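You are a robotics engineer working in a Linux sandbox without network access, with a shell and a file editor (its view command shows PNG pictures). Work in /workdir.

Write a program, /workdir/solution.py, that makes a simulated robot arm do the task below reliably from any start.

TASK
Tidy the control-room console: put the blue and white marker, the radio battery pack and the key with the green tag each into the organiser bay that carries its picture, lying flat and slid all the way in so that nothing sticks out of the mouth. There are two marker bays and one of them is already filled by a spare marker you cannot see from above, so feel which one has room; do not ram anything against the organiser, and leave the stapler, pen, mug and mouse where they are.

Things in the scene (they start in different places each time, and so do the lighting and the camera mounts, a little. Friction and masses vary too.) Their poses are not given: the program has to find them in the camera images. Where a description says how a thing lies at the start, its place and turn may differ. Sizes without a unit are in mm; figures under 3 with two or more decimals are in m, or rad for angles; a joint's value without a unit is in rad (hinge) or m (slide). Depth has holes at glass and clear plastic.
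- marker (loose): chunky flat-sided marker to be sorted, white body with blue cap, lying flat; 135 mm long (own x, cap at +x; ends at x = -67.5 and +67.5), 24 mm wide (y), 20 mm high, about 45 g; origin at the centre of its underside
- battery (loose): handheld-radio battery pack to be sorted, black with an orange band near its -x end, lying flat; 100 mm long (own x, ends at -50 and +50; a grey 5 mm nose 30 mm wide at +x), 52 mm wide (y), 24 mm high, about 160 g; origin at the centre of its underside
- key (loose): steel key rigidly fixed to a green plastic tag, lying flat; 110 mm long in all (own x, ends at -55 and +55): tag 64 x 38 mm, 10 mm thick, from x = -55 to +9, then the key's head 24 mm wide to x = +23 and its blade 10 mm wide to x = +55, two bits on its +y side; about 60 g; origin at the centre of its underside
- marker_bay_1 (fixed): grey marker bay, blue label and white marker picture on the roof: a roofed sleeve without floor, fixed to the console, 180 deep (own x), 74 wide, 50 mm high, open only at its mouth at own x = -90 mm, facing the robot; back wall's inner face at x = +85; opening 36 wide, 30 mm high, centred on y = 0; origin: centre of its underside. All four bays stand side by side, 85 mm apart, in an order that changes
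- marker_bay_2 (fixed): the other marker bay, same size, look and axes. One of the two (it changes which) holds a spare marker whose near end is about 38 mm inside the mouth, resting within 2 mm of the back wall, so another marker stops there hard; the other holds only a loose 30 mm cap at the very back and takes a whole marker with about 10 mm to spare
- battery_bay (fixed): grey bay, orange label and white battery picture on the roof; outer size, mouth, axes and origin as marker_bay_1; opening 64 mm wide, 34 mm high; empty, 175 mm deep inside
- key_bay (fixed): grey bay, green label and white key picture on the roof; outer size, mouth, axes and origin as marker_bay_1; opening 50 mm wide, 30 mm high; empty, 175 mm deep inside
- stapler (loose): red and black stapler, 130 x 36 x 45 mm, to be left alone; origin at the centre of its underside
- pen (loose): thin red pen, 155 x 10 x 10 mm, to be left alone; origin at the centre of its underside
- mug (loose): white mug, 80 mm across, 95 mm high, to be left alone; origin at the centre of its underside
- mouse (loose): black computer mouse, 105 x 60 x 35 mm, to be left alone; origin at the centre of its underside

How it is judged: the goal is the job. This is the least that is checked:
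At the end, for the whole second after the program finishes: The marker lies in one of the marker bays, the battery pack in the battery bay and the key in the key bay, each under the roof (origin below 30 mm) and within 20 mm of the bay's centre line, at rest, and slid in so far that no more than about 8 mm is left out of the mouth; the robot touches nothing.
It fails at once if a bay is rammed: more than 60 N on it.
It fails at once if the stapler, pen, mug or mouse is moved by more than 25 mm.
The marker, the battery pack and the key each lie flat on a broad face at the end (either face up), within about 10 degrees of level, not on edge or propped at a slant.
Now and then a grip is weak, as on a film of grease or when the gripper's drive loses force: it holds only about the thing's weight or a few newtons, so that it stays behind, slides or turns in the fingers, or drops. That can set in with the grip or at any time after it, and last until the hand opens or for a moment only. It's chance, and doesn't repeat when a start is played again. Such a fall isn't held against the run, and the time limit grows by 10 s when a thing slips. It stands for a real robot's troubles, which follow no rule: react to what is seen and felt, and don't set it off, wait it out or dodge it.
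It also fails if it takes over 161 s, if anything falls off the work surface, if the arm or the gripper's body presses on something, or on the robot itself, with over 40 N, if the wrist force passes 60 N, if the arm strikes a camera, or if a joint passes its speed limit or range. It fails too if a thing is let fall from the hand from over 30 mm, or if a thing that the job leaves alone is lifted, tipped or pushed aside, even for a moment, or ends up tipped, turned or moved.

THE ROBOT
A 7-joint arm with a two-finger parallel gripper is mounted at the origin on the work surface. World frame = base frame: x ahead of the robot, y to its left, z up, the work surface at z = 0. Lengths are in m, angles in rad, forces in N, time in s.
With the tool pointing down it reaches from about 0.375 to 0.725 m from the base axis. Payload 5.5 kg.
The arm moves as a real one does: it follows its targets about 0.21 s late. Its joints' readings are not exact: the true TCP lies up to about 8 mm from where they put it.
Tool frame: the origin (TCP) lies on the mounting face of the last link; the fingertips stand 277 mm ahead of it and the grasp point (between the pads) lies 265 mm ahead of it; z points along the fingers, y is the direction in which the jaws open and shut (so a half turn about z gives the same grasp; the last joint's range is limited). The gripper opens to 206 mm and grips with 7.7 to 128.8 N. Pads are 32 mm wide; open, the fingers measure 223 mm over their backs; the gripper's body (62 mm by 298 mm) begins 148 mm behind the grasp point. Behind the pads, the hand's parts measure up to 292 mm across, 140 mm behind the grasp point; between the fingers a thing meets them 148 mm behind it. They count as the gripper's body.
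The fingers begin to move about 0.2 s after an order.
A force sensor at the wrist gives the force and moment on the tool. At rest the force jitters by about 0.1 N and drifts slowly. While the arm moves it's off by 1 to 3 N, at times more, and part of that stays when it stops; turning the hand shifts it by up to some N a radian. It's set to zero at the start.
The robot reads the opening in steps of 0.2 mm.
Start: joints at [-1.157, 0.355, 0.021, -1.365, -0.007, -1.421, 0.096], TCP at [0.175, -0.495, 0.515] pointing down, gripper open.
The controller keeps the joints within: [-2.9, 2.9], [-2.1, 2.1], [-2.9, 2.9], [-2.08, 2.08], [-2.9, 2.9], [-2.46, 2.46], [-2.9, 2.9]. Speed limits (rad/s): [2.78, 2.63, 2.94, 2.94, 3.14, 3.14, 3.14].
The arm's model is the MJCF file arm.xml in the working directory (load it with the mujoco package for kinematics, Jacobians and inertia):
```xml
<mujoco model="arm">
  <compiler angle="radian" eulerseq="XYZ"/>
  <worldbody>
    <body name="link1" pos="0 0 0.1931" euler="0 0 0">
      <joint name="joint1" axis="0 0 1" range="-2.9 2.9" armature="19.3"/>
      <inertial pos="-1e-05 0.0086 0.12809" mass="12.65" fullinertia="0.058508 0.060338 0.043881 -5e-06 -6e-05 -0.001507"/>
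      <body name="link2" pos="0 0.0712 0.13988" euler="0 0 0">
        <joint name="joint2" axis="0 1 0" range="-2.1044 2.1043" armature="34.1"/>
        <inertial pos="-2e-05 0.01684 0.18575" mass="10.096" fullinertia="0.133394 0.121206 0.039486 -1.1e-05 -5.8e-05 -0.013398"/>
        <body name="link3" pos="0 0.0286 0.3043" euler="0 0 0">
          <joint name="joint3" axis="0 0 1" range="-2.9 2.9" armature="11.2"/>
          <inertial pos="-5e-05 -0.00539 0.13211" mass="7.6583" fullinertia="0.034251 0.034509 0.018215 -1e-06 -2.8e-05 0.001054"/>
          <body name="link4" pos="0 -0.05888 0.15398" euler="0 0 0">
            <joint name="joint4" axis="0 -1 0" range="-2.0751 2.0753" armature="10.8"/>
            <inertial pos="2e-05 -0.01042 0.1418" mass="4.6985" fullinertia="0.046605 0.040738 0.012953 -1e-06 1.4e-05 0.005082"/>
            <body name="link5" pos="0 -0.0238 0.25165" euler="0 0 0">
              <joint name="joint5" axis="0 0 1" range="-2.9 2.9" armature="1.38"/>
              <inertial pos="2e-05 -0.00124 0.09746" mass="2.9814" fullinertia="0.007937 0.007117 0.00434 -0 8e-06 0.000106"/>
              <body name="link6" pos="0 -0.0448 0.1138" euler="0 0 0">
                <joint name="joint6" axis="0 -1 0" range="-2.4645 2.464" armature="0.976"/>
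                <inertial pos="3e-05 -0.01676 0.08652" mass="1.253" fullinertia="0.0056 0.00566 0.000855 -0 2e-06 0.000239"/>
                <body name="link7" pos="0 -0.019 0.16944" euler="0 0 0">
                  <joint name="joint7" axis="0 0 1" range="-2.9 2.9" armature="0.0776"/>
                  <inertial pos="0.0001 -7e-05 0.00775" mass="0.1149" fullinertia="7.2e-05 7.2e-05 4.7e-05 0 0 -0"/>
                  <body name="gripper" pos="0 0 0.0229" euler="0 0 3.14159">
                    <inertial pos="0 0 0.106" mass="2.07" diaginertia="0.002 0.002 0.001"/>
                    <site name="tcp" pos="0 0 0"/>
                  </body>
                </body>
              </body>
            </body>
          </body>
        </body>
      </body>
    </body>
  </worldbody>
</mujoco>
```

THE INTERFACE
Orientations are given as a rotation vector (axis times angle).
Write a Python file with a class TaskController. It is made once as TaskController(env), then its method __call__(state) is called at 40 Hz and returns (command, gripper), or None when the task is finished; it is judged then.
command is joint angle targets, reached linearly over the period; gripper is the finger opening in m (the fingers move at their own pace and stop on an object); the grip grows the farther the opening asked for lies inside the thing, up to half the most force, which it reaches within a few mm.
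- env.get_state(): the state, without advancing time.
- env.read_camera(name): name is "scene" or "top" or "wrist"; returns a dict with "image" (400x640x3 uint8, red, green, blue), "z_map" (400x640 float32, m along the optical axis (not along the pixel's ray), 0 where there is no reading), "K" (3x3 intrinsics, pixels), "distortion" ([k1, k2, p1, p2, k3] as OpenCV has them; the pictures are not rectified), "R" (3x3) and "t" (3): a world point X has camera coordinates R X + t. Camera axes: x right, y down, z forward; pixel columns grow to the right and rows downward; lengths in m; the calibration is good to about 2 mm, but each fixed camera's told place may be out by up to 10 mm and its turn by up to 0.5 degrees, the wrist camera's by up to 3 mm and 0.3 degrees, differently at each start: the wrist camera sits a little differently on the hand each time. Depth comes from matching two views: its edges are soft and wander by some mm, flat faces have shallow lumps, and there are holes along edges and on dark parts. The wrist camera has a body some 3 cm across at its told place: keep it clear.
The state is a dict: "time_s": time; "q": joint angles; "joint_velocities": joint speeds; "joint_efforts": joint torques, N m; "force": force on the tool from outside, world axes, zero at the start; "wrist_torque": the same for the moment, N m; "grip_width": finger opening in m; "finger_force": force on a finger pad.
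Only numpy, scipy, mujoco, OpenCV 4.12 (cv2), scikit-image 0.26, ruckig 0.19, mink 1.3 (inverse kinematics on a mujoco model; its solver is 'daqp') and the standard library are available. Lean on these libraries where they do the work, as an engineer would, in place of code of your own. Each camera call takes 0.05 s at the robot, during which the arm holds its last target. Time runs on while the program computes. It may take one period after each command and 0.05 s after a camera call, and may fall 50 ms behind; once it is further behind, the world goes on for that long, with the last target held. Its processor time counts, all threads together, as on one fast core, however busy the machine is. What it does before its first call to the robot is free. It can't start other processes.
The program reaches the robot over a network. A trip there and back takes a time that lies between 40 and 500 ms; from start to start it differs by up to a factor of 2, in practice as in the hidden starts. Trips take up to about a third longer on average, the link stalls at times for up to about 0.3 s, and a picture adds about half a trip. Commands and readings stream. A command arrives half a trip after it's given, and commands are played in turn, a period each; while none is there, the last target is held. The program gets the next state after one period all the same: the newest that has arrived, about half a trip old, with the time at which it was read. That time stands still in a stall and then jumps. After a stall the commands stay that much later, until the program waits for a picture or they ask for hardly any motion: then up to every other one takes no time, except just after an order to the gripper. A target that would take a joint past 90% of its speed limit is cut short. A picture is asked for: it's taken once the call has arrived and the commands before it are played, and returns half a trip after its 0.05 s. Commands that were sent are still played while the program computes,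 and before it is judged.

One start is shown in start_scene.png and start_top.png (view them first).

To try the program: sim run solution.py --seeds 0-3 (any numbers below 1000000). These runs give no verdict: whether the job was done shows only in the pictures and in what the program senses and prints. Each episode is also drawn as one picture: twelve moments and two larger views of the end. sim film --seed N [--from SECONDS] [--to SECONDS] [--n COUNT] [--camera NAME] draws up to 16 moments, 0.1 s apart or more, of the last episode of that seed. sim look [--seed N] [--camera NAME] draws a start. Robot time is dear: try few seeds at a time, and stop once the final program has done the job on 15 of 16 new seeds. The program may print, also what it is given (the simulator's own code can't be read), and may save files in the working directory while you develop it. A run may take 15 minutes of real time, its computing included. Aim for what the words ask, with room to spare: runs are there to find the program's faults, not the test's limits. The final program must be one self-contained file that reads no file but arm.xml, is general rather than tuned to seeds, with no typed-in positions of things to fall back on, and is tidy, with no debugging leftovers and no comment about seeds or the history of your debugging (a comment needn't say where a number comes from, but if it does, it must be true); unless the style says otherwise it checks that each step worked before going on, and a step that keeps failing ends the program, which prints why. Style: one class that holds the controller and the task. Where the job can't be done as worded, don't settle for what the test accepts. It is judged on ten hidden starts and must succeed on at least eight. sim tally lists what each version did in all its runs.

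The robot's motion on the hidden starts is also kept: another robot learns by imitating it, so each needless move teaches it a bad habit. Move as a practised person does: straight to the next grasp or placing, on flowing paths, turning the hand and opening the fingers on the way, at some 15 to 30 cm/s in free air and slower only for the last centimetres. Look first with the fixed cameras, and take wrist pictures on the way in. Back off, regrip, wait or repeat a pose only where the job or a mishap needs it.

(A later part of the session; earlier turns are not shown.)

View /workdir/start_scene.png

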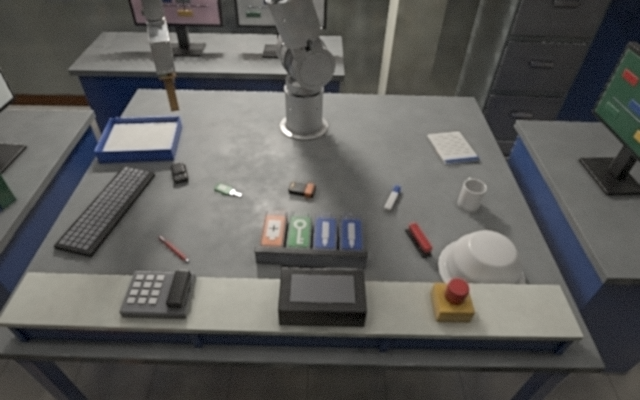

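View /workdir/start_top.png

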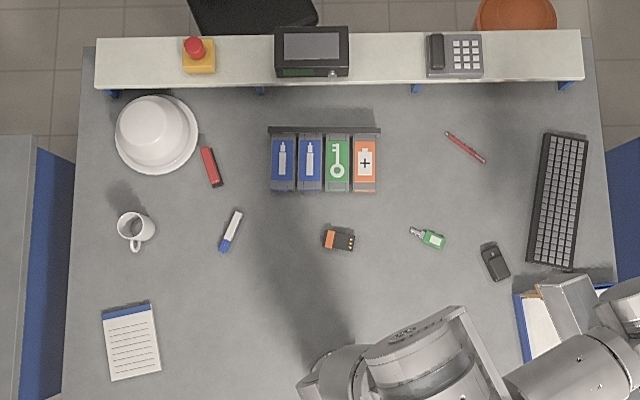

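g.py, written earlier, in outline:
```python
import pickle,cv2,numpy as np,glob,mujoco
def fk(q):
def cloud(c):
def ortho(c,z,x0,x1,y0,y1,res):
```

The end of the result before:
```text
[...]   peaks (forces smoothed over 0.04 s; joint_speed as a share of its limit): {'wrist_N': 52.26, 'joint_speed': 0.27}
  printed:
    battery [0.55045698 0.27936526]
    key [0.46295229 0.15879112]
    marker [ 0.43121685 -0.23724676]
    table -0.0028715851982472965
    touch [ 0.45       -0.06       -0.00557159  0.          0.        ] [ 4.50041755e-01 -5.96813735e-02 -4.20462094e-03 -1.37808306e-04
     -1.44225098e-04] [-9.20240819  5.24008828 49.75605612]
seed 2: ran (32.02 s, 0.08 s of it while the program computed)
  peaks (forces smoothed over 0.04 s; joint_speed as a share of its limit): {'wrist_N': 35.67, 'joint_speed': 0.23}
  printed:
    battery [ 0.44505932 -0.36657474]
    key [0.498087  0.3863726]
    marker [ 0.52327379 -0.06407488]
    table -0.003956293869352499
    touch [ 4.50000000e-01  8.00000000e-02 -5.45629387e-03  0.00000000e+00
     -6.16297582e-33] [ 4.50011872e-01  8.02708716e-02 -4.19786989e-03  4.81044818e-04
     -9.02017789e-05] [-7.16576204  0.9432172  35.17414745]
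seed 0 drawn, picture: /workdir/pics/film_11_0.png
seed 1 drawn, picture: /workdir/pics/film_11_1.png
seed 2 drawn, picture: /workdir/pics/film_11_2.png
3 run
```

```bash
cd /workdir; cat > a1.py <<'E'
from g import *
fs=sorted(glob.glob('data/e_*.pkl'))
for f in fs:
    log,pics=pickle.load(open(f,'rb'))
    print(f)
    for name,c,st,pose,n in pics:
        if name=='top':continue
        X=cloud(c);m=(c['z_map']>0)&(abs(X[...,2])<.008);P=X[m][::20]
        for it in range(3):
            A=np.c_[P[:,:2]-pose[:2],np.ones(len(P))];w=np.linalg.lstsq(A,P[:,2],rcond=None)[0];r=P[:,2]-A@w;P=P[abs(r)<2*r.std()]
        p,R=fk(st['q']);cam=-c['R'].T@c['t']
        print(name,round(st['time_s'],2),'plane',w,r.std().round(4),'tip-cmd',p+.277*R[:,2]-pose[:3],'cam in tool',R.T@(cam-p),st['grip_width'])
log,pics=pickle.load(open(fs[0],'rb'))
for st,pose,q,o,tag in [l for l in log if l[4]=='touch'][-110::4]:
    p,R=fk(st['q']);print(round(st['time_s'],2),pose[2].round(5),(p+.277*R[:,2])[2].round(5),st['force'],st['finger_force'])
for st,pose,q,o,tag in [l for l in log if l[4]=='open'][::3]: print(st['time_s'],st['grip_width'],st['force'])
ims=[c['image'][...,::-1] for n,c,*_ in pics if n in('battery_moving','battery','key','marker','bay','bay2','table','open')]
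cv2.imwrite('m.png',np.vstack([np.hstack(ims[i:i+2]) for i in range(0,8,2)]))
E
python a1.py
```

View /workdir/m.png

View /workdir/pics/film_11_0.png

```text
data/e_0.05201.pkl
home 1.09 plane [-0.0029  0.0102 -0.0037] 0.0009 tip-cmd [-0.  0.  0.] cam in tool [ 0.0842 -0.0009  0.0201] 0.205514
battery_moving 3.67 plane [-0.0071  0.0063 -0.0043] 0.0007 tip-cmd [-0.0012  0.      0.0005] cam in tool [0.0774 0.0027 0.0193] 0.079969
battery 4.73 plane [-0.0072  0.006  -0.0043] 0.0007 tip-cmd [-0.0001 -0.      0.    ] cam in tool [ 0.0842 -0.0009  0.0201] 0.079969
key_moving 8.76 plane [-0.0083 -0.0063 -0.0047] 0.0007 tip-cmd [-0.0006 -0.0015  0.0005] cam in tool [0.0827 0.007  0.0184] 0.079969
key 9.9 plane [-0.0088 -0.0064 -0.0047] 0.0007 tip-cmd [-0. -0.  0.] cam in tool [ 0.0842 -0.0008  0.0201] 0.079969
marker_moving 12.75 plane [-0.0103  0.0011 -0.0038] 0.0007 tip-cmd [0.     0.0018 0.0001] cam in tool [ 0.0819 -0.0088  0.0189] 0.079969
marker 13.82 plane [-0.0102  0.0012 -0.0038] 0.0007 tip-cmd [-0.0001 -0.0001 -0.    ] cam in tool [ 0.0842 -0.0009  0.0201] 0.079969
bay 16.67 plane [-0.0102  0.0003 -0.0038] 0.0007 tip-cmd [-0.0001  0.0004 -0.0002] cam in tool [ 0.0842 -0.0009  0.0197] 0.000422
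bay2 18.88 plane [-0.0105 -0.0013 -0.0045] 0.0007 tip-cmd [ 0.0001  0.0001 -0.    ] cam in tool [ 0.0843 -0.      0.0202] 0.000422
table 21.51 plane [-0.0101 -0.0026 -0.0037] 0.0006 tip-cmd [ 0.     -0.0001  0.0001] cam in tool [ 0.0842 -0.001   0.0197] 0.000422
touch 27.48 plane [-0.0103 -0.003  -0.0037] 0.0006 tip-cmd [0.     0.0003 0.0013] cam in tool [ 0.0842 -0.0009  0.0201] 0.000422
open 30.52 plane [-0.0102 -0.002  -0.0036] 0.0007 tip-cmd [-0.0001  0.0005 -0.    ] cam in tool [ 0.0842 -0.0009  0.0201] 0.059924000000000005
data/e_0.06274.pkl
home 1.35 plane [ 0.0028  0.0133 -0.0023] 0.0008 tip-cmd [-0. -0.  0.] cam in tool [ 0.0842 -0.0009  0.0201] 0.205514
battery_moving 5.04 plane [-0.0117  0.0065 -0.0015] 0.0007 tip-cmd [-0.001  -0.0017  0.0004] cam in tool [0.0781 0.0091 0.0177] 0.079969
battery 6.18 plane [-0.0117  0.0062 -0.0015] 0.0007 tip-cmd [-0.     -0.0001  0.    ] cam in tool [ 0.0842 -0.0009  0.0201] 0.079969
key_moving 8.66 plane [-0.01    0.0108 -0.0025] 0.0007 tip-cmd [-0.0001  0.0016 -0.0001] cam in tool [ 0.0843 -0.0083  0.0196] 0.079969
key 9.89 plane [-0.0097  0.0111 -0.0024] 0.0007 tip-cmd [-0.0001 -0.0001  0.    ] cam in tool [ 0.0842 -0.0009  0.0201] 0.079969
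marker_moving 13.53 plane [-0.0103  0.0007 -0.0039] 0.0007 tip-cmd [-0.0009 -0.0019  0.0002] cam in tool [0.0824 0.0065 0.0194] 0.079969
marker 14.73 plane [-0.0105  0.0004 -0.0039] 0.0007 tip-cmd [ 0.     -0.0001  0.    ] cam in tool [ 0.0842 -0.0009  0.0201] 0.079969
bay 19.05 plane [-0.0115  0.0059 -0.002 ] 0.0007 tip-cmd [ 0.      0.0003 -0.    ] cam in tool [ 0.0842 -0.0009  0.0201] 0.000422
bay2 21.54 plane [-0.0104  0.0093 -0.0028] 0.0007 tip-cmd [-0.0001  0.0001  0.    ] cam in tool [ 0.0841 -0.0019  0.0201] 0.000422
table 25.14 plane [-0.0111  0.0029 -0.0023] 0.0006 tip-cmd [ 0.0001 -0.0002  0.0001] cam in tool [ 0.0843 -0.001   0.0193] 0.000422
touch 31.82 plane [-0.011   0.0025 -0.0024] 0.0006 tip-cmd [-0.      0.0002  0.0014] cam in tool [ 0.0842 -0.0009  0.0201] 0.000422
open 35.12 plane [-0.0116  0.0035 -0.0022] 0.0007 tip-cmd [ 0.     -0.0002  0.    ] cam in tool [ 0.0842 -0.0009  0.0201] 0.059924000000000005
data/e_0.08945.pkl
home 1.32 plane [-0.0001  0.0126 -0.0024] 0.0008 tip-cmd [-0. -0.  0.] cam in tool [ 0.0842 -0.0009  0.0201] 0.205514
battery_moving 6.01 plane [-0.0111 -0.0015 -0.0033] 0.0007 tip-cmd [-0.0009 -0.0017  0.0007] cam in tool [0.0796 0.0076 0.0172] 0.079969
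battery 7.38 plane [-0.011  -0.0017 -0.0034] 0.0007 tip-cmd [-0.0001 -0.     -0.    ] cam in tool [ 0.0842 -0.0009  0.0201] 0.079969
key_moving 9.47 plane [-0.0118 -0.0002 -0.0023] 0.0007 tip-cmd [ 0.0009  0.0016 -0.0002] cam in tool [ 0.0872 -0.0091  0.0215] 0.079969
key 10.82 plane [-0.0118 -0.0001 -0.0023] 0.0007 tip-cmd [-0.0001 -0.      0.    ] cam in tool [ 0.0842 -0.0009  0.0201] 0.079969
marker_moving 13.76 plane [-0.0101  0.0082 -0.0024] 0.0007 tip-cmd [0.0002 0.0016 0.0001] cam in tool [ 0.083  -0.0053  0.0185] 0.079969
marker 15.07 plane [-0.0099  0.0082 -0.0024] 0.0007 tip-cmd [0.0001 0.0001 0.    ] cam in tool [ 0.0842 -0.001   0.0201] 0.079969
bay 19.48 plane [-0.0117 -0.0007 -0.0028] 0.0007 tip-cmd [ 0.      0.0001 -0.    ] cam in tool [ 0.0842 -0.0009  0.0201] 0.000422
bay2 21.72 plane [-0.0116  0.0001 -0.0031] 0.0007 tip-cmd [ 0.      0.0005 -0.    ] cam in tool [ 0.0844 -0.0017  0.0202] 0.000422
table 24.91 plane [-0.0117  0.0038 -0.0025] 0.0006 tip-cmd [-0.     -0.0002  0.    ] cam in tool [ 0.0843 -0.0009  0.0194] 0.000422
touch 31.6 plane [-0.012   0.0033 -0.0025] 0.0006 tip-cmd [0.     0.0003 0.0014] cam in tool [ 0.0842 -0.0009  0.0201] 0.000422
open 34.83 plane [-0.0117  0.0044 -0.0024] 0.0007 tip-cmd [ 0.0001  0.0001 -0.    ] cam in tool [ 0.0841 -0.001   0.0201] 0.059924000000000005
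24.02 -0.00161 -0.00017 [-0.0696  0.4286  0.2981] 0.0
24.18 -0.00181 -0.00038 [0.0986 0.5032 0.2837] 0.0
24.29 -0.00201 -0.00057 [0.0739 0.5726 0.2963] 0.0
24.38 -0.00221 -0.00084 [-0.1178  0.3849  0.2651] 0.0
24.44 -0.00241 -0.00101 [-0.0646  0.3322  0.1727] 0.0
24.56 -0.00261 -0.00128 [0.083  0.3015 0.3039] 0.0
24.66 -0.00281 -0.00145 [-0.0012  0.3562  0.3087] 0.0
24.79 -0.00301 -0.00158 [-0.0717  0.2771  0.266 ] 0.0
24.83 -0.00321 -0.00165 [-0.1     0.3893  0.2703] 0.0
24.98 -0.00341 -0.00203 [-0.0298  0.3701  0.2848] 0.0
25.06 -0.00361 -0.0023 [-0.1668  0.3297  0.0415] 0.0
25.19 -0.00381 -0.00257 [-0.0091  0.4287 -0.079 ] 0.0
25.3 -0.00401 -0.00273 [-0.0578  0.4867 -0.1528] 0.0
25.34 -0.00421 -0.00281 [-0.0575  0.2535 -0.1425] 0.0
25.44 -0.00441 -0.00298 [-0.1565  0.4738 -0.0352] 0.0
25.58 -0.00461 -0.00324 [-0.0982  0.4256  0.1867] 0.0
25.69 -0.00481 -0.00347 [-0.128   0.2974  0.1864] 0.0
25.79 -0.00501 -0.00366 [-0.2429  0.358   0.0735] 0.0
25.89 -0.00521 -0.00385 [-0.0139  0.4428  0.0682] 0.0
25.95 -0.00541 -0.00397 [-0.0225  0.4362  0.0818] 0.0
26.08 -0.00546 -0.0041 [-1.1485  0.9067 12.4894] 6.14360889645468
26.19 -0.00546 -0.00412 [-3.4765  0.5735 14.5179] 7.171731626149267
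26.29 -0.00546 -0.00414 [-3.7661  0.8645 17.7724] 8.806303987785213
26.37 -0.00546 -0.00419 [-5.0845  1.8009 32.2938] 16.150605943403207
26.37 -0.00546 -0.00419 [-5.0845  1.8009 32.2938] 16.150605943403207
26.56 -0.00546 -0.00418 [-7.4612  1.4681 35.0486] 17.46120775351301
26.69 -0.00546 -0.0042 [-7.424   1.4869 35.0929] 17.45609063655138
26.79 -0.00546 -0.00419 [-7.525   1.4369 35.0203] 17.45792096829973
28.3333 0.000422 [ 0.0272  0.4737 -1.5187]
28.4333 0.000422 [-0.9627  0.0519 -1.6992]
28.4917 0.000422 [-0.4925  1.1081 -0.9535]
28.5667 0.000422 [ 0.2956  0.4308 -0.1085]
28.6417 0.000422 [0.5468 0.4614 0.6482]
28.7167 0.000422 [1.2825 0.4121 1.2382]
28.7667 0.000422 [0.1662 0.6164 1.068 ]
28.7917 0.000422 [0.3102 0.8071 1.2018]
28.8667 0.000422 [0.2102 0.5971 0.5569]
28.9917 0.000422 [0.0591 0.5669 0.5748]
29.0417 0.002321 [-0.1206  0.3907  0.221 ]
29.1083 0.014348 [-0.0287  0.4118  0.0611]
29.2667 0.052328 [-0.1686  0.2157  0.0448]
29.3167 0.057392 [-0.1936  0.3276 -0.1421]
29.3917 0.059502 [-0.1956  0.3832  0.0629]
29.5 0.059924000000000005 [-0.1463  0.4532  0.1558]
29.575 0.059924000000000005 [-0.264   0.3401 -0.0005]
29.6167 0.059924000000000005 [-0.1914  0.3862 -0.0465]
29.6917 0.059924000000000005 [-0.3152  0.4264  0.0061]
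29.725 0.059924000000000005 [-0.3819  0.455   0.1957]
29.7917 0.059924000000000005 [-0.3005  0.3949 -0.0029]
```

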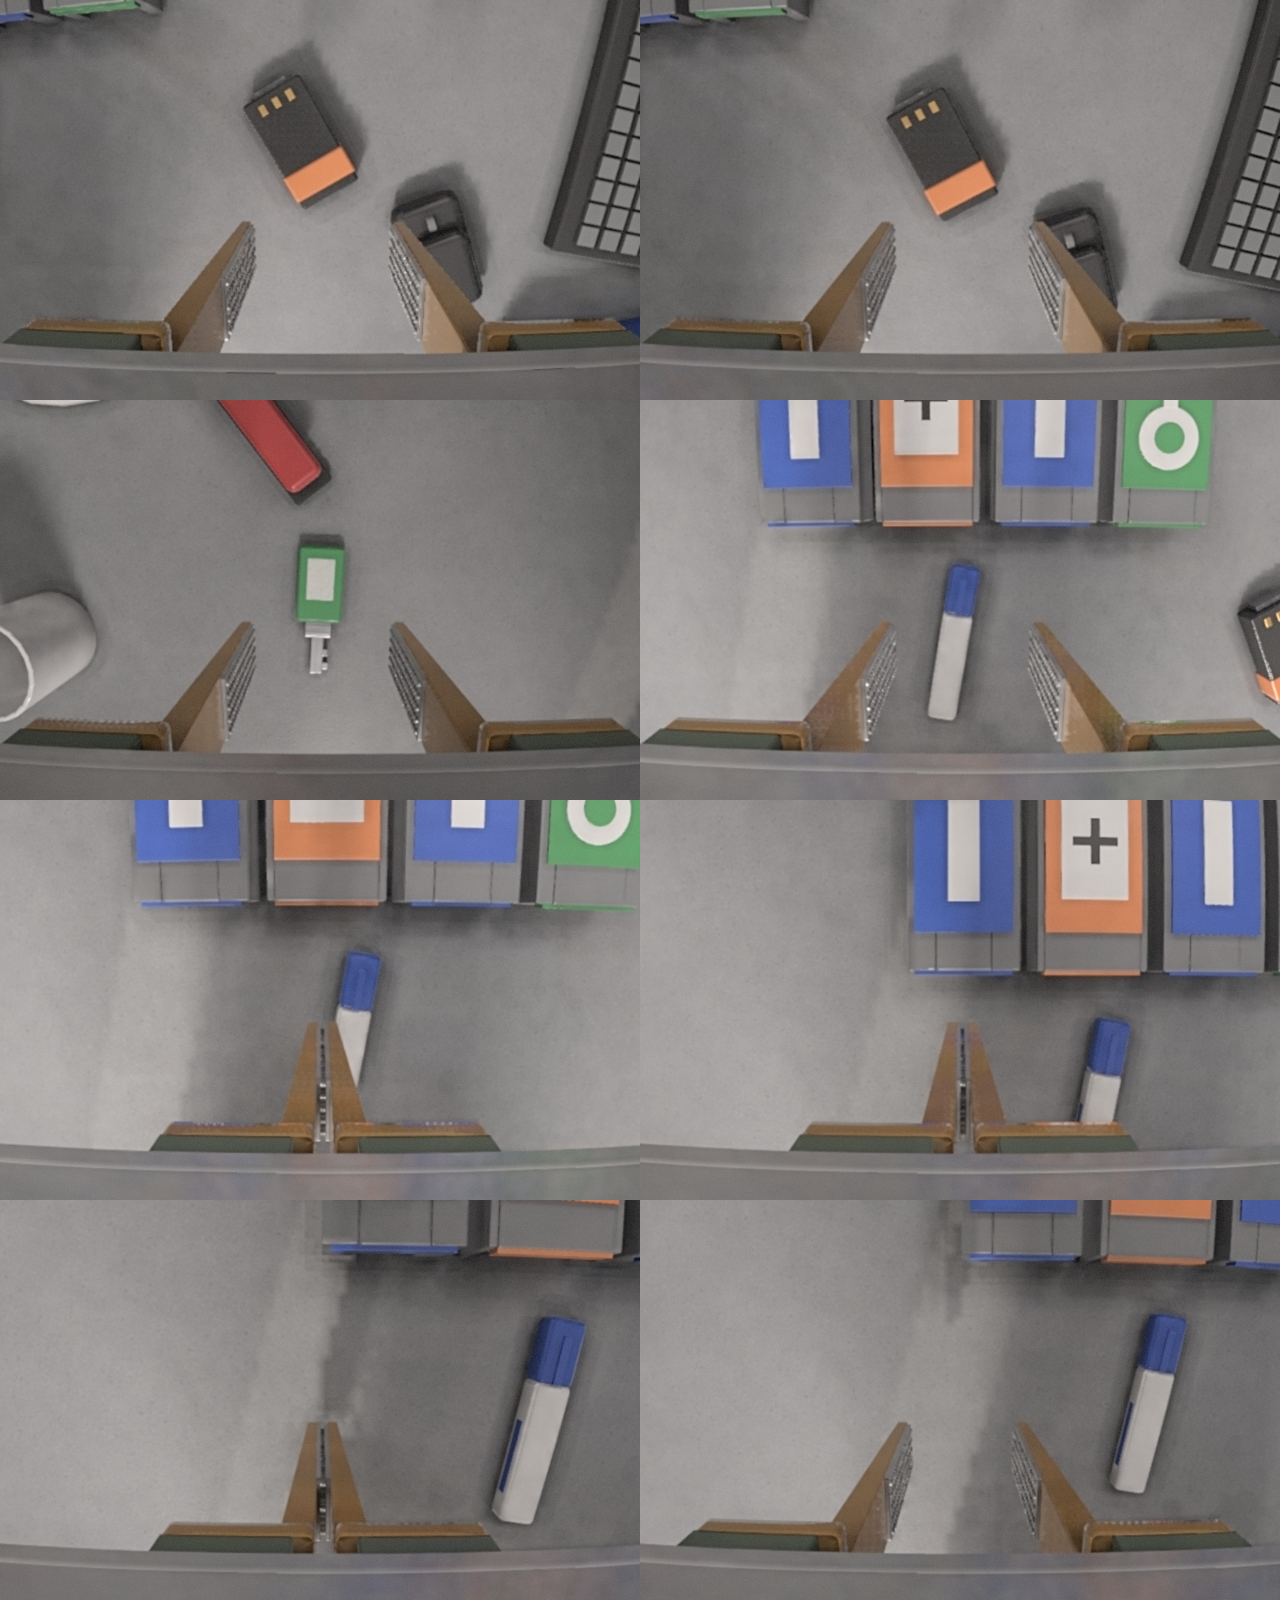

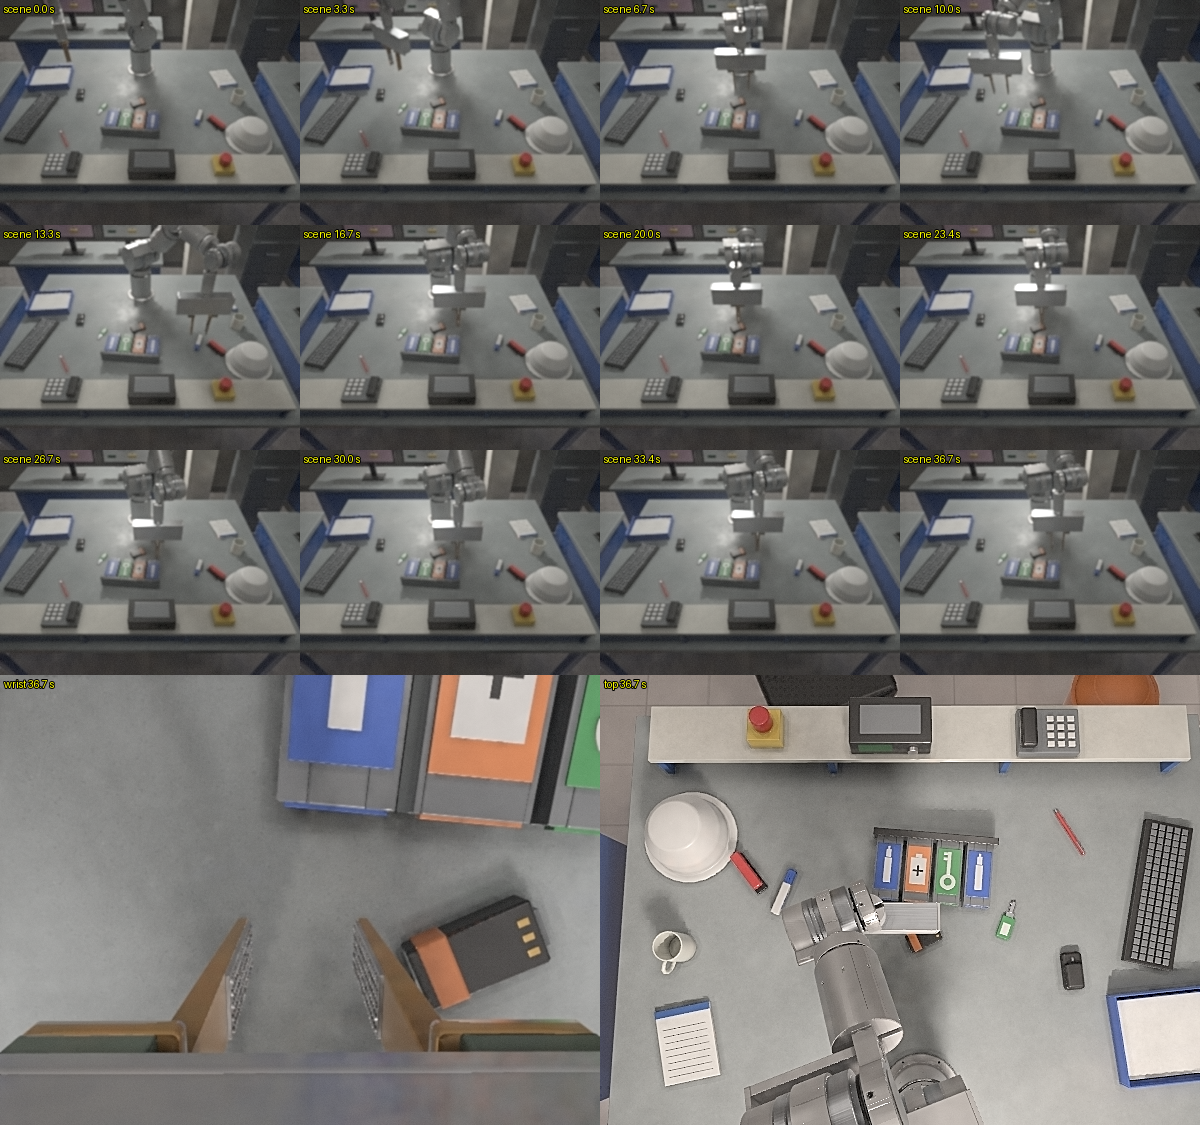

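```bash
cd /workdir; cat > a2.py <<'E'
from g import *
from scipy.optimize import minimize
from scipy.ndimage import map_coordinates
import time
fs=sorted(glob.glob('data/e_*.pkl'))
homes=[]
for f in fs:
    log,pics=pickle.load(open(f,'rb'));homes.append((pics[1][1],pics[1][2]))
for f in sorted(glob.glob('data/p*.pkl')):
    D=pickle.load(open(f,'rb'));homes.append((D['wrist'],D['state']))
ims=[]
for c,st in homes:
    p,R=fk(st['q']);Rc=c['R']@R;tc=c['R']@p+c['t'];rv=cv2.Rodrigues(Rc)[0]
    im=c['image'].astype('f4');br=np.clip((im[...,0]-im[...,2])/(im[...,0]+im[...,2]+10)/.2,0,1);br=cv2.GaussianBlur(br,(0,0),1.0)
    w=st['grip_width']/2+.0085
    side=np.array([[.016,s*w,z] for s in(-1,1) for z in np.linspace(.2,.274,20)]);ns=np.array([[0,s*.001,0] for s in(-1,1) for z in range(20)])
    tip=np.array([[.016,s*(w-y),.277] for s in(-1,1) for y in np.linspace(.001,.004,6)]);nt=np.array([[0,0,.002]]*12)
    E=np.r_[side,tip];N=np.r_[ns,nt]
    def pr(P): return cv2.projectPoints(P,rv,tc,c['K'],c['distortion'])[0][:,0]
    def val(P): return map_coordinates(br,pr(P).T[::-1],order=1)
    def cost(x,k): return (val(E+k*N+x/1e3)-val(E-k*N+x/1e3)).mean()
    x=np.zeros(3);t=time.time()
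    for k in (2.5,1):
        r=minimize(cost,x,args=(k,),method='Nelder-Mead',options=dict(initial_simplex=x+np.r_[np.zeros((1,3)),np.eye(3)*k],xatol=.05,fatol=1e-3));x=r.x
    X=(cloud(c)-p)@R;ok=c['z_map']>0
    ys=[np.median(X[ok&(abs(X[...,1]-s*.103)<.006)&(abs(X[...,0])<.009)&(X[...,2]>.23)&(X[...,2]<.265),1]) for s in(-1,1)]
    bx=np.median(X[370:,200:440][ok[370:,200:440]],0)
    print(x,r.fun,time.time()-t,'depth y',np.mean(ys)*1e3,np.diff(ys),'body',bx)
    o=cv2.resize(c['image'][...,::-1],None,fx=6,fy=6,interpolation=cv2.INTER_CUBIC)
    for u in pr(E+x/1e3): cv2.circle(o,tuple(((u+.5)*6).astype(int).tolist()),1,(0,0,255),-1)
    ims.append(np.hstack([o[210*6:260*6,100*6:170*6],o[210*6:260*6,470*6:540*6]]))
cv2.imwrite('m2.png',np.vstack([np.hstack(ims[i:i+2]) for i in (0,2,4)]))
log,pics=pickle.load(open(fs[0],'rb'))
o=[]
for n,c,st,pose,_ in pics:
    if n in('marker','bay','bay2','table'):
        a,h=ortho(c,.05-.0038-.001,.55,.63,-.1,.1,.0002);o.append(a[...,::-1])
cv2.imwrite('m.png',np.vstack(o))
E
python a2.py
```

View /workdir/m.png

View /workdir/m2.png

```text
[-1.7994  0.5107 -1.8077] -0.24653171002864838 0.04404115676879883 depth y 0.5886522467363555 [0.2054] body [ 0.029  -0.0007  0.0976]
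[-1.2525  1.0972 -4.4993] -0.20241233706474304 0.034288644790649414 depth y 0.7921103612813438 [0.2051] body [ 0.0296 -0.0007  0.0968]
[-0.818  -0.9329 -5.2605] -0.25281721353530884 0.03388404846191406 depth y -1.9764984921691389 [0.2057] body [ 0.03   -0.0008  0.0961]
[-1.794   0.4841 -1.7004] -0.2475365549325943 0.036008596420288086 depth y 0.7605707309776069 [0.2055] body [ 0.029  -0.0007  0.0976]
[-0.7933 -0.9351 -5.2435] -0.2514116168022156 0.033904314041137695 depth y -1.8998572685645851 [0.2056] body [ 0.03   -0.0009  0.0962]
[ 0.3535  0.2438 -3.8309] -0.197349414229393 0.031912803649902344 depth y -0.16818985917675666 [0.2062] body [ 0.0311 -0.0009  0.0946]
[-1.2423  1.0611 -3.6431] -0.20168909430503845 0.03458404541015625 depth y 0.9154650205779116 [0.2053] body [ 0.0296 -0.0007  0.0968]
[ 0.1606  1.6222 -5.5237] -0.22356551885604858 0.0336761474609375 depth y 0.8977223047899052 [0.2068] body [ 0.0306 -0.0009  0.0954]
[ 0.9645  1.0174 -2.2252] -0.19507071375846863 0.031159400939941406 depth y 0.12973725821738974 [0.2066] body [ 0.0317 -0.0009  0.0938]
[ 3.3768 -0.6143 -1.4829] -0.21002094447612762 0.032561302185058594 depth y 0.7201821109231663 [0.2063] body [ 0.0331 -0.0007  0.0918]
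[ 0.093  -0.1883 -3.7434] -0.20755694806575775 0.03198599815368652 depth y -0.6153700961180688 [0.2048] body [ 0.0313 -0.0008  0.0943]
```

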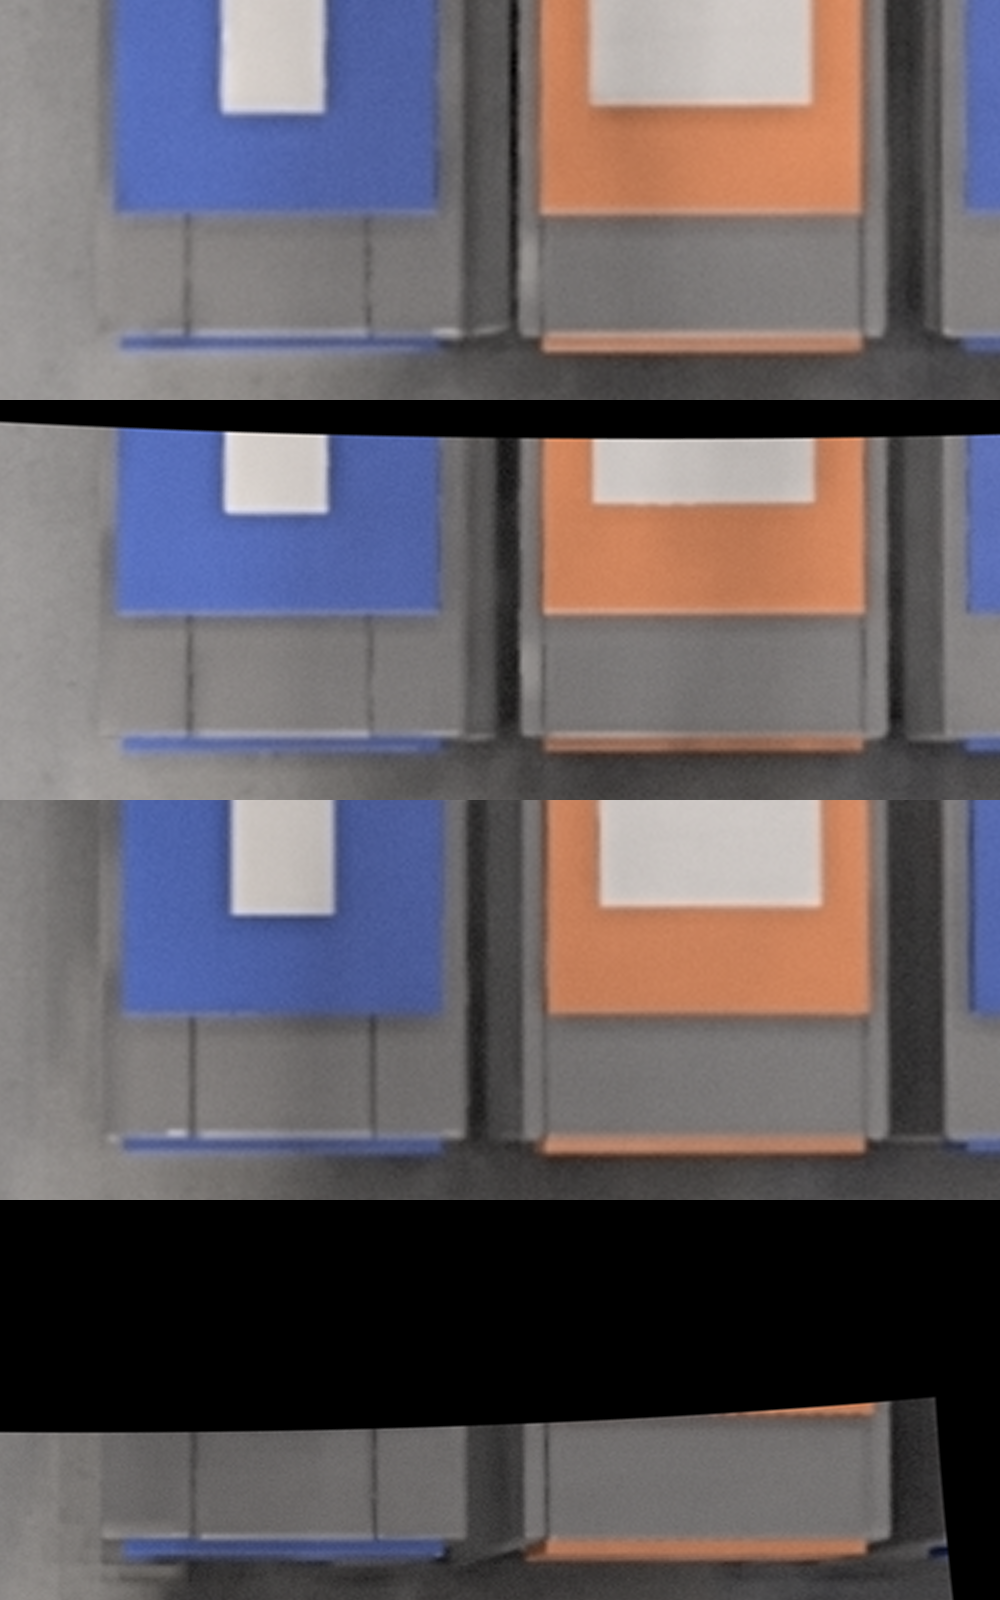

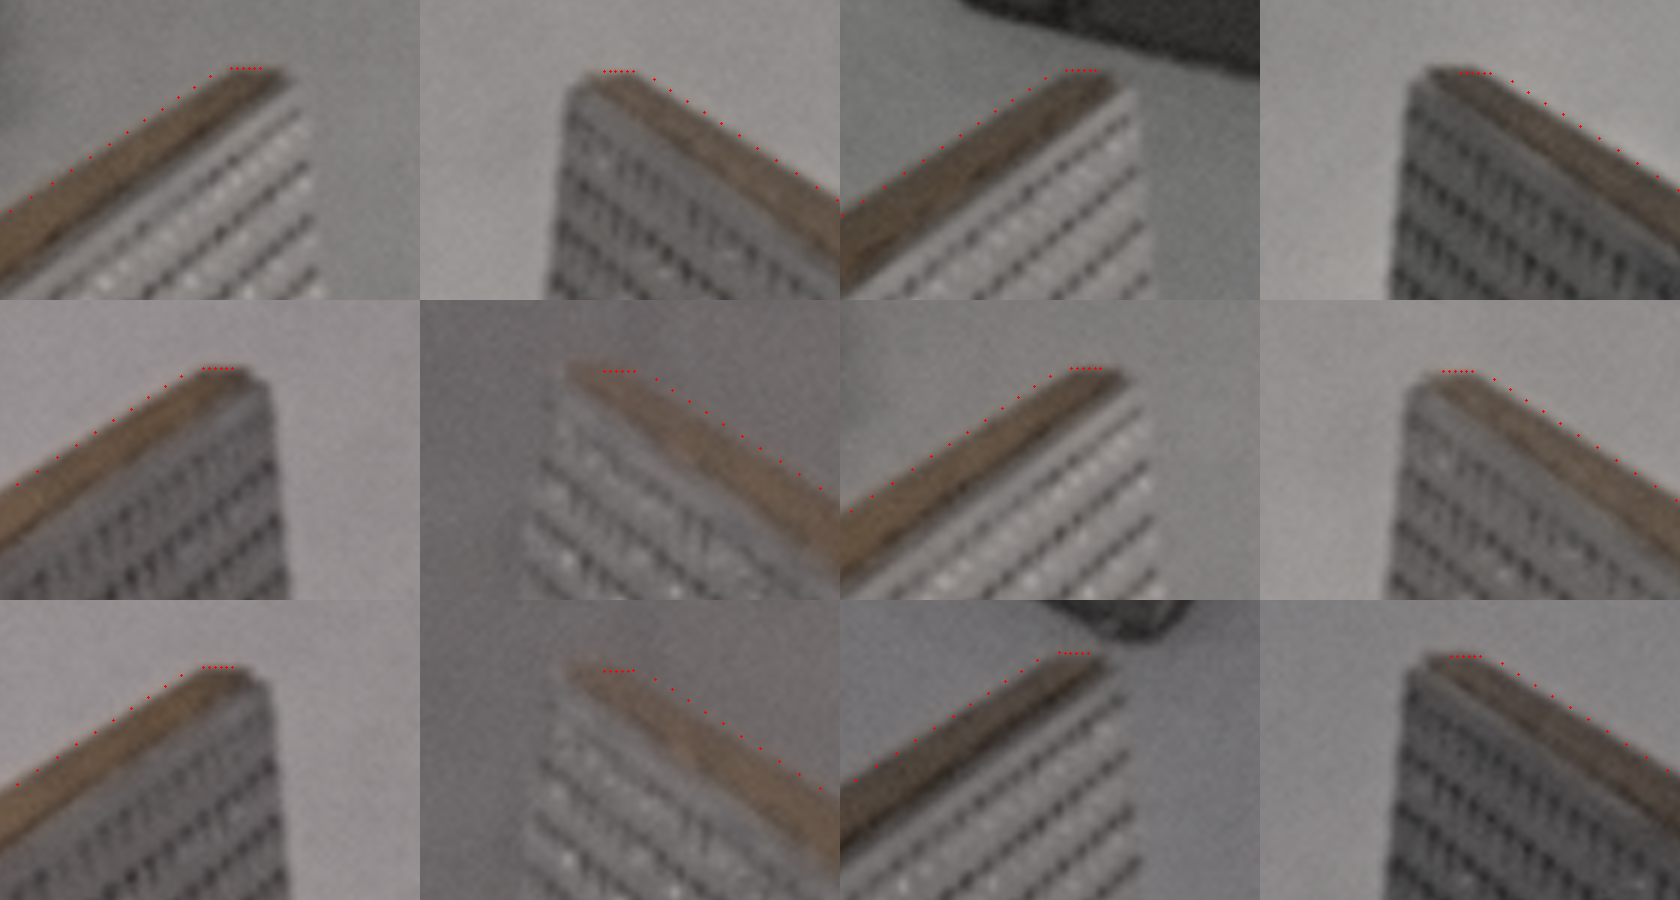

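```bash
cd /workdir; cat > a3.py <<'E'
from g import *
from scipy.optimize import minimize
from scipy.ndimage import map_coordinates
import time
fs=sorted(glob.glob('data/e_*.pkl'))
homes=[]
for f in fs:
    log,pics=pickle.load(open(f,'rb'));homes.append((pics[1][1],pics[1][2]))
for f in sorted(glob.glob('data/p*.pkl')):
    D=pickle.load(open(f,'rb'));homes.append((D['wrist'],D['state']))
ims=[]
def calib(c,st):
    p,R=fk(st['q']);Rc=c['R']@R;tc=c['R']@p+c['t'];rv=cv2.Rodrigues(Rc)[0]
    def pr(P): return cv2.projectPoints(P,rv,tc,c['K'],c['distortion'])[0][:,0]
    im=c['image'].astype('f4')
    w=st['grip_width']/2+.0085
    out=[]
    for s in (-1,1):
        # edge offsets in the finger's front face
        res=[]
        def prof(P,n,ks):
            uv=np.array([pr(P+k*n) for k in ks]).astype('f4')
            return cv2.remap(im,uv,None,cv2.INTER_CUBIC)
        def edge(P,n,ks):
            v=prof(P,n,ks).mean(1);br=(v[:,0]-v[:,2])/(v.sum(1))
            g=np.linalg.norm(np.gradient(v,axis=0),axis=1);db=-np.gradient(br)
            i=np.argmax(cv2.GaussianBlur(db,(0,0),3).ravel());win=abs(ks-ks[i])<ks[-1]*.15
            g=g*win;g=np.clip(g-.5*g.max(),0,None);return (g@ks)/g.sum()
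        ks=np.linspace(-.008,.008,81)
        zs=(.225,.245,.265)
        e=[edge(np.array([[.016,s*w,z+d] for d in np.linspace(-.006,.006,12)]),np.array([0,s,0]),ks) for z in zs]
        f=np.polyfit(np.array(zs)-.277,e,1)
        # tip edge: follow the edge line
        P=np.array([[.016,s*(w+f[1]-y),.277] for y in np.linspace(.0015,.005,8)])
        t=edge(P,np.array([0,0,1]),ks*2)
        corner=pr(np.array([[.016,s*(w+f[1]+f[0]*t),.277+t]]))[0]
        out.append(corner)
    n=cv2.undistortPoints(np.array(out)[:,None],c['K'],c['distortion'])[:,0]
    d=2*w/np.linalg.norm(n[0]-n[1]);mid=np.r_[n.mean(0),1]*d
    return (Rc.T@(mid-tc)-[.016,0,.277])*1e3,out
if __name__=='__main__':
  for c,st in homes:
    x,out=calib(c,st);print(x)
    o=cv2.resize(c['image'][...,::-1],None,fx=6,fy=6,interpolation=cv2.INTER_CUBIC)
    for u in out: cv2.circle(o,tuple(((u+.5)*6).astype(int).tolist()),2,(0,0,255),-1)
    ims.append(np.hstack([o[210*6:260*6,100*6:170*6],o[210*6:260*6,470*6:540*6]]))
  cv2.imwrite('m2.png',np.vstack([np.hstack(ims[i:i+2]) for i in (0,2,4,6,8)]))
E
python a3.py
```

View /workdir/m2.png

```text
[-2.6077  0.761  -0.0903]
[-2.199   0.2521 -0.8095]
[-1.821  -2.1247 -0.6145]
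[-2.6195  0.7829  0.1261]
[-1.7929 -1.9391 -1.1602]
[-0.5311 -0.2503 -0.9224]
[-2.0643  0.2691 -1.0112]
[-0.8372  0.4256 -2.1795]
[0.0127 0.1036 2.5682]
[0.8802 1.6391 3.6118]
[-0.9631 -0.5033 -0.6932]
```

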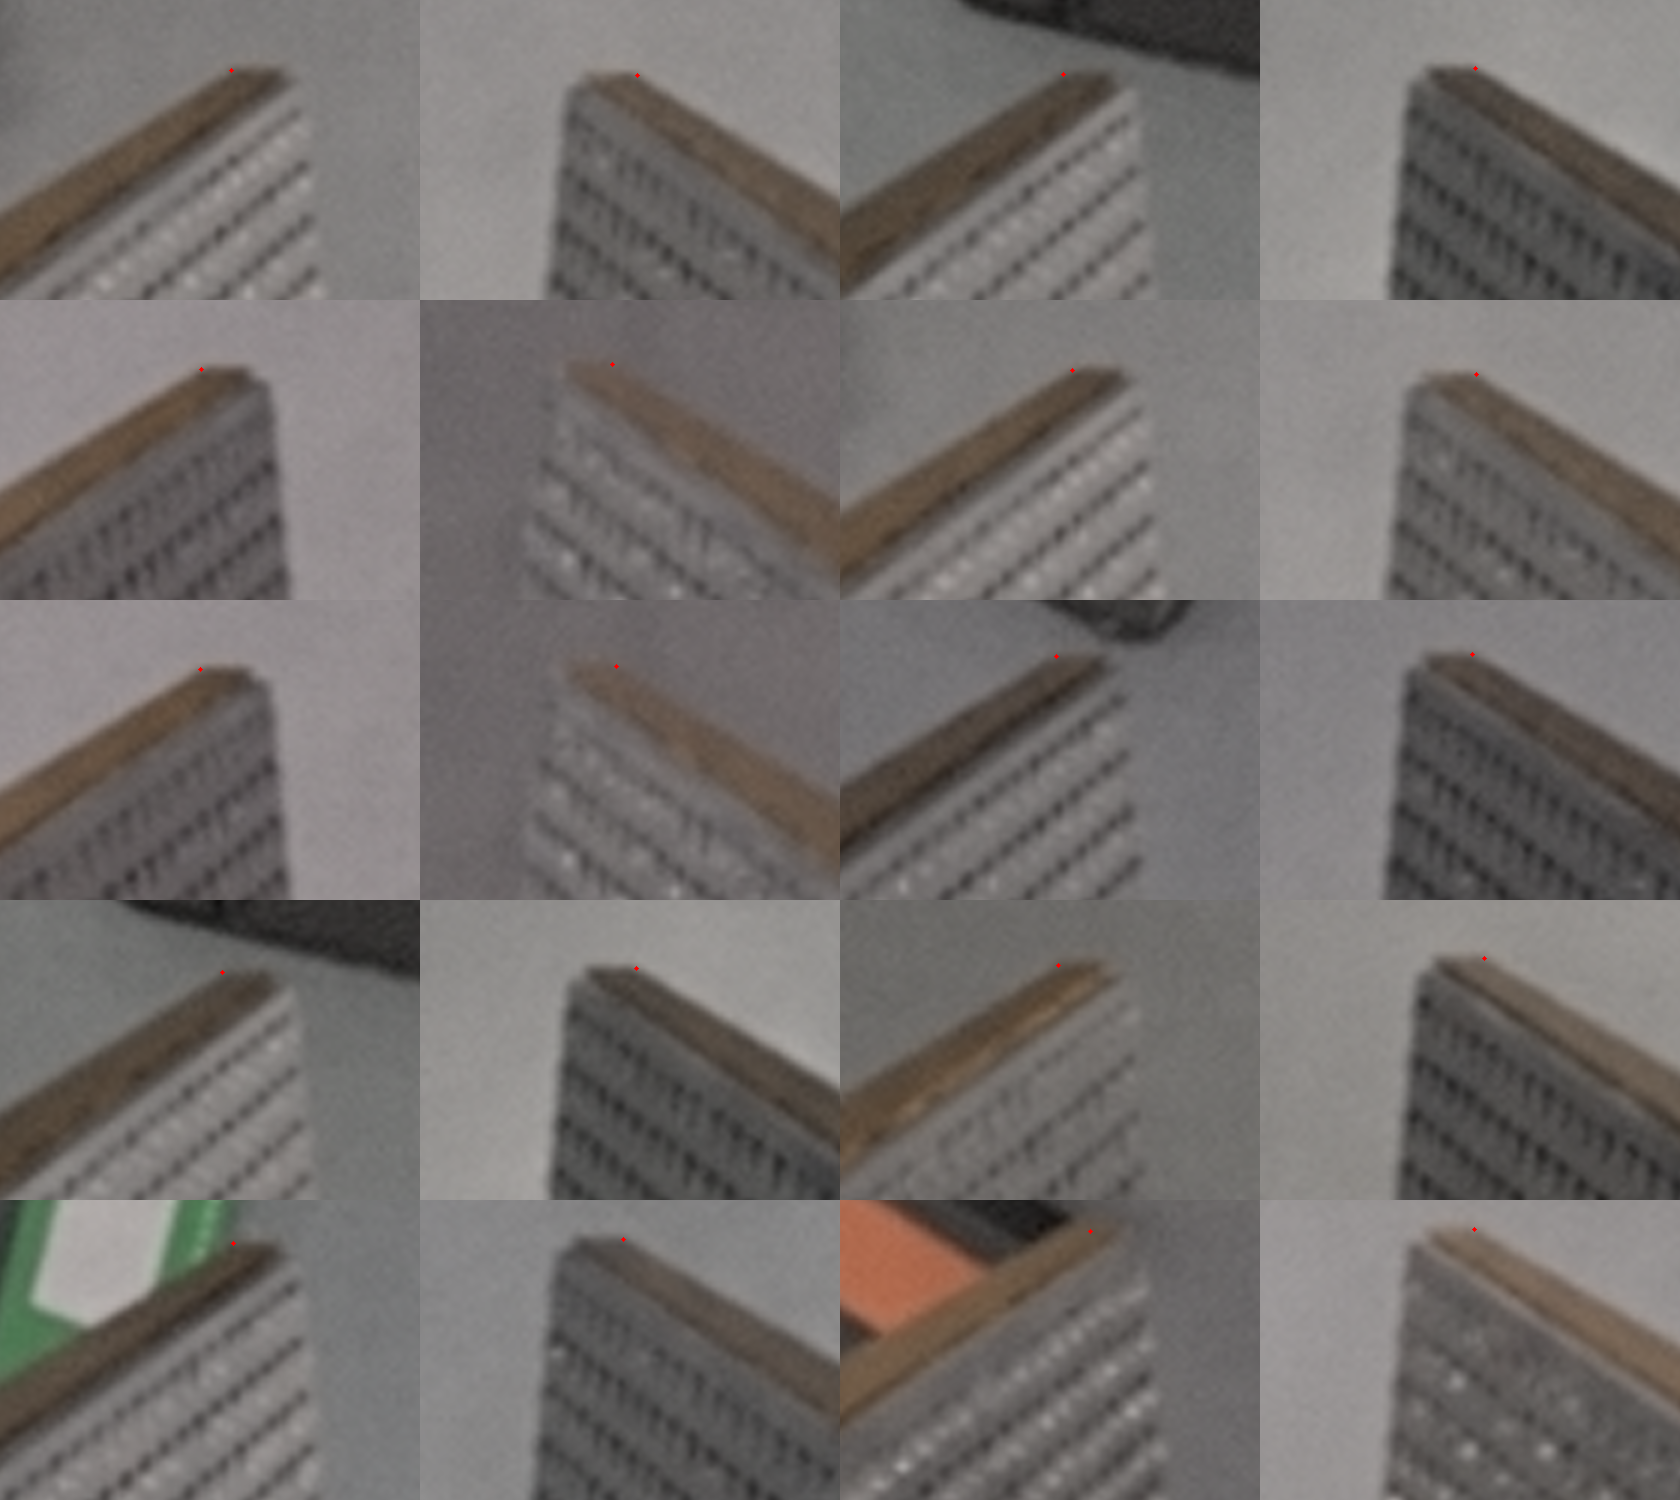

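```bash
cd /workdir; cat > a4.py <<'E'
from a3 import *
for c,st in homes:
    p,R=fk(st['q']);X=(cloud(c)-p)@R;z=c['z_map'];ok=z>0
    cam=R.T@(-c['R'].T@c['t']-p)
    body=ok&(abs(X[...,0]-.031)<.006)&(abs(X[...,1])<.04)&(X[...,2]<.11)
    bx=np.median(X[body,0]);
    c2=dict(c);c2['z_map']=z*0+1;D=(cloud(c2)-p)@R-cam
    Z=cam[2]+D[...,2]*(bx-cam[0])/D[...,0]
    win=np.zeros_like(ok);win[300:,180:460]=True
    near=win&ok&(z<.15);far=win&(z>.3)
    e1=np.median(np.where(near,Z,0)[300:,180:460].max(0));e2=np.median(np.where(far,Z,9)[300:,180:460].min(0))
    g=cv2.cvtColor(c['image'],cv2.COLOR_RGB2GRAY).astype('f4')
    bins=np.arange(.105,.135,.0004);pr=np.array([g[win&(abs(Z-b)<.0004)].mean() for b in bins]);gr=np.gradient(pr);gr=np.clip(gr-gr.max()*.5,0,None)
    print(calib(c,st)[0],round(bx*1e3-31,2),np.round([e1*1e3,e2*1e3,(e1+e2)*500,gr@bins/gr.sum()*1e3],2), np.polyfit(X[body,2],X[body,0],1)[0].round(4))
E
python a4.py
```

```text
[-2.6077  0.761  -0.0903] -2.01 [108.81 110.68 109.75 109.26] -0.0162
[-2.199   0.2521 -0.8095] -1.41 [107.38 109.31 108.35 107.87] -0.0156
[-1.821  -2.1247 -0.6145] -0.95 [107.96 109.79 108.88 108.2 ] -0.0065
[-2.6195  0.7829  0.1261] -2.03 [108.95 110.7  109.82 109.25] -0.0166
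[-1.7929 -1.9391 -1.1602] -0.95 [107.93 109.79 108.86 108.2 ] -0.0088
[-0.5311 -0.2503 -0.9224] 0.09 [107.41 109.31 108.36    nan] -0.0174
[-2.0643  0.2691 -1.0112] -1.42 [107.56 109.35 108.45 107.89] -0.0188
[-0.8372  0.4256 -2.1795] -0.39 [106.89 108.77 107.83    nan] -0.0187
[0.0127 0.1036 2.5682] 0.7 [110.88 112.79 111.84    nan] -0.0016
[0.8802 1.6391 3.6118] 2.11 [109.87 111.86 110.87    nan] -0.0087
[-0.9631 -0.5033 -0.6932] 0.28 [107.43 109.43 108.43    nan] -0.0167
/workdir/a4.py:13: RuntimeWarning: Mean of empty slice.
  bins=np.arange(.105,.135,.0004);pr=np.array([g[win&(abs(Z-b)<.0004)].mean() for b in bins]);gr=np.gradient(pr);gr=np.clip(gr-gr.max()*.5,0,None)
numpy/_core/_methods.py:144: RuntimeWarning: invalid value encountered in divide
  ret = ret.dtype.type(ret / rcount)
```

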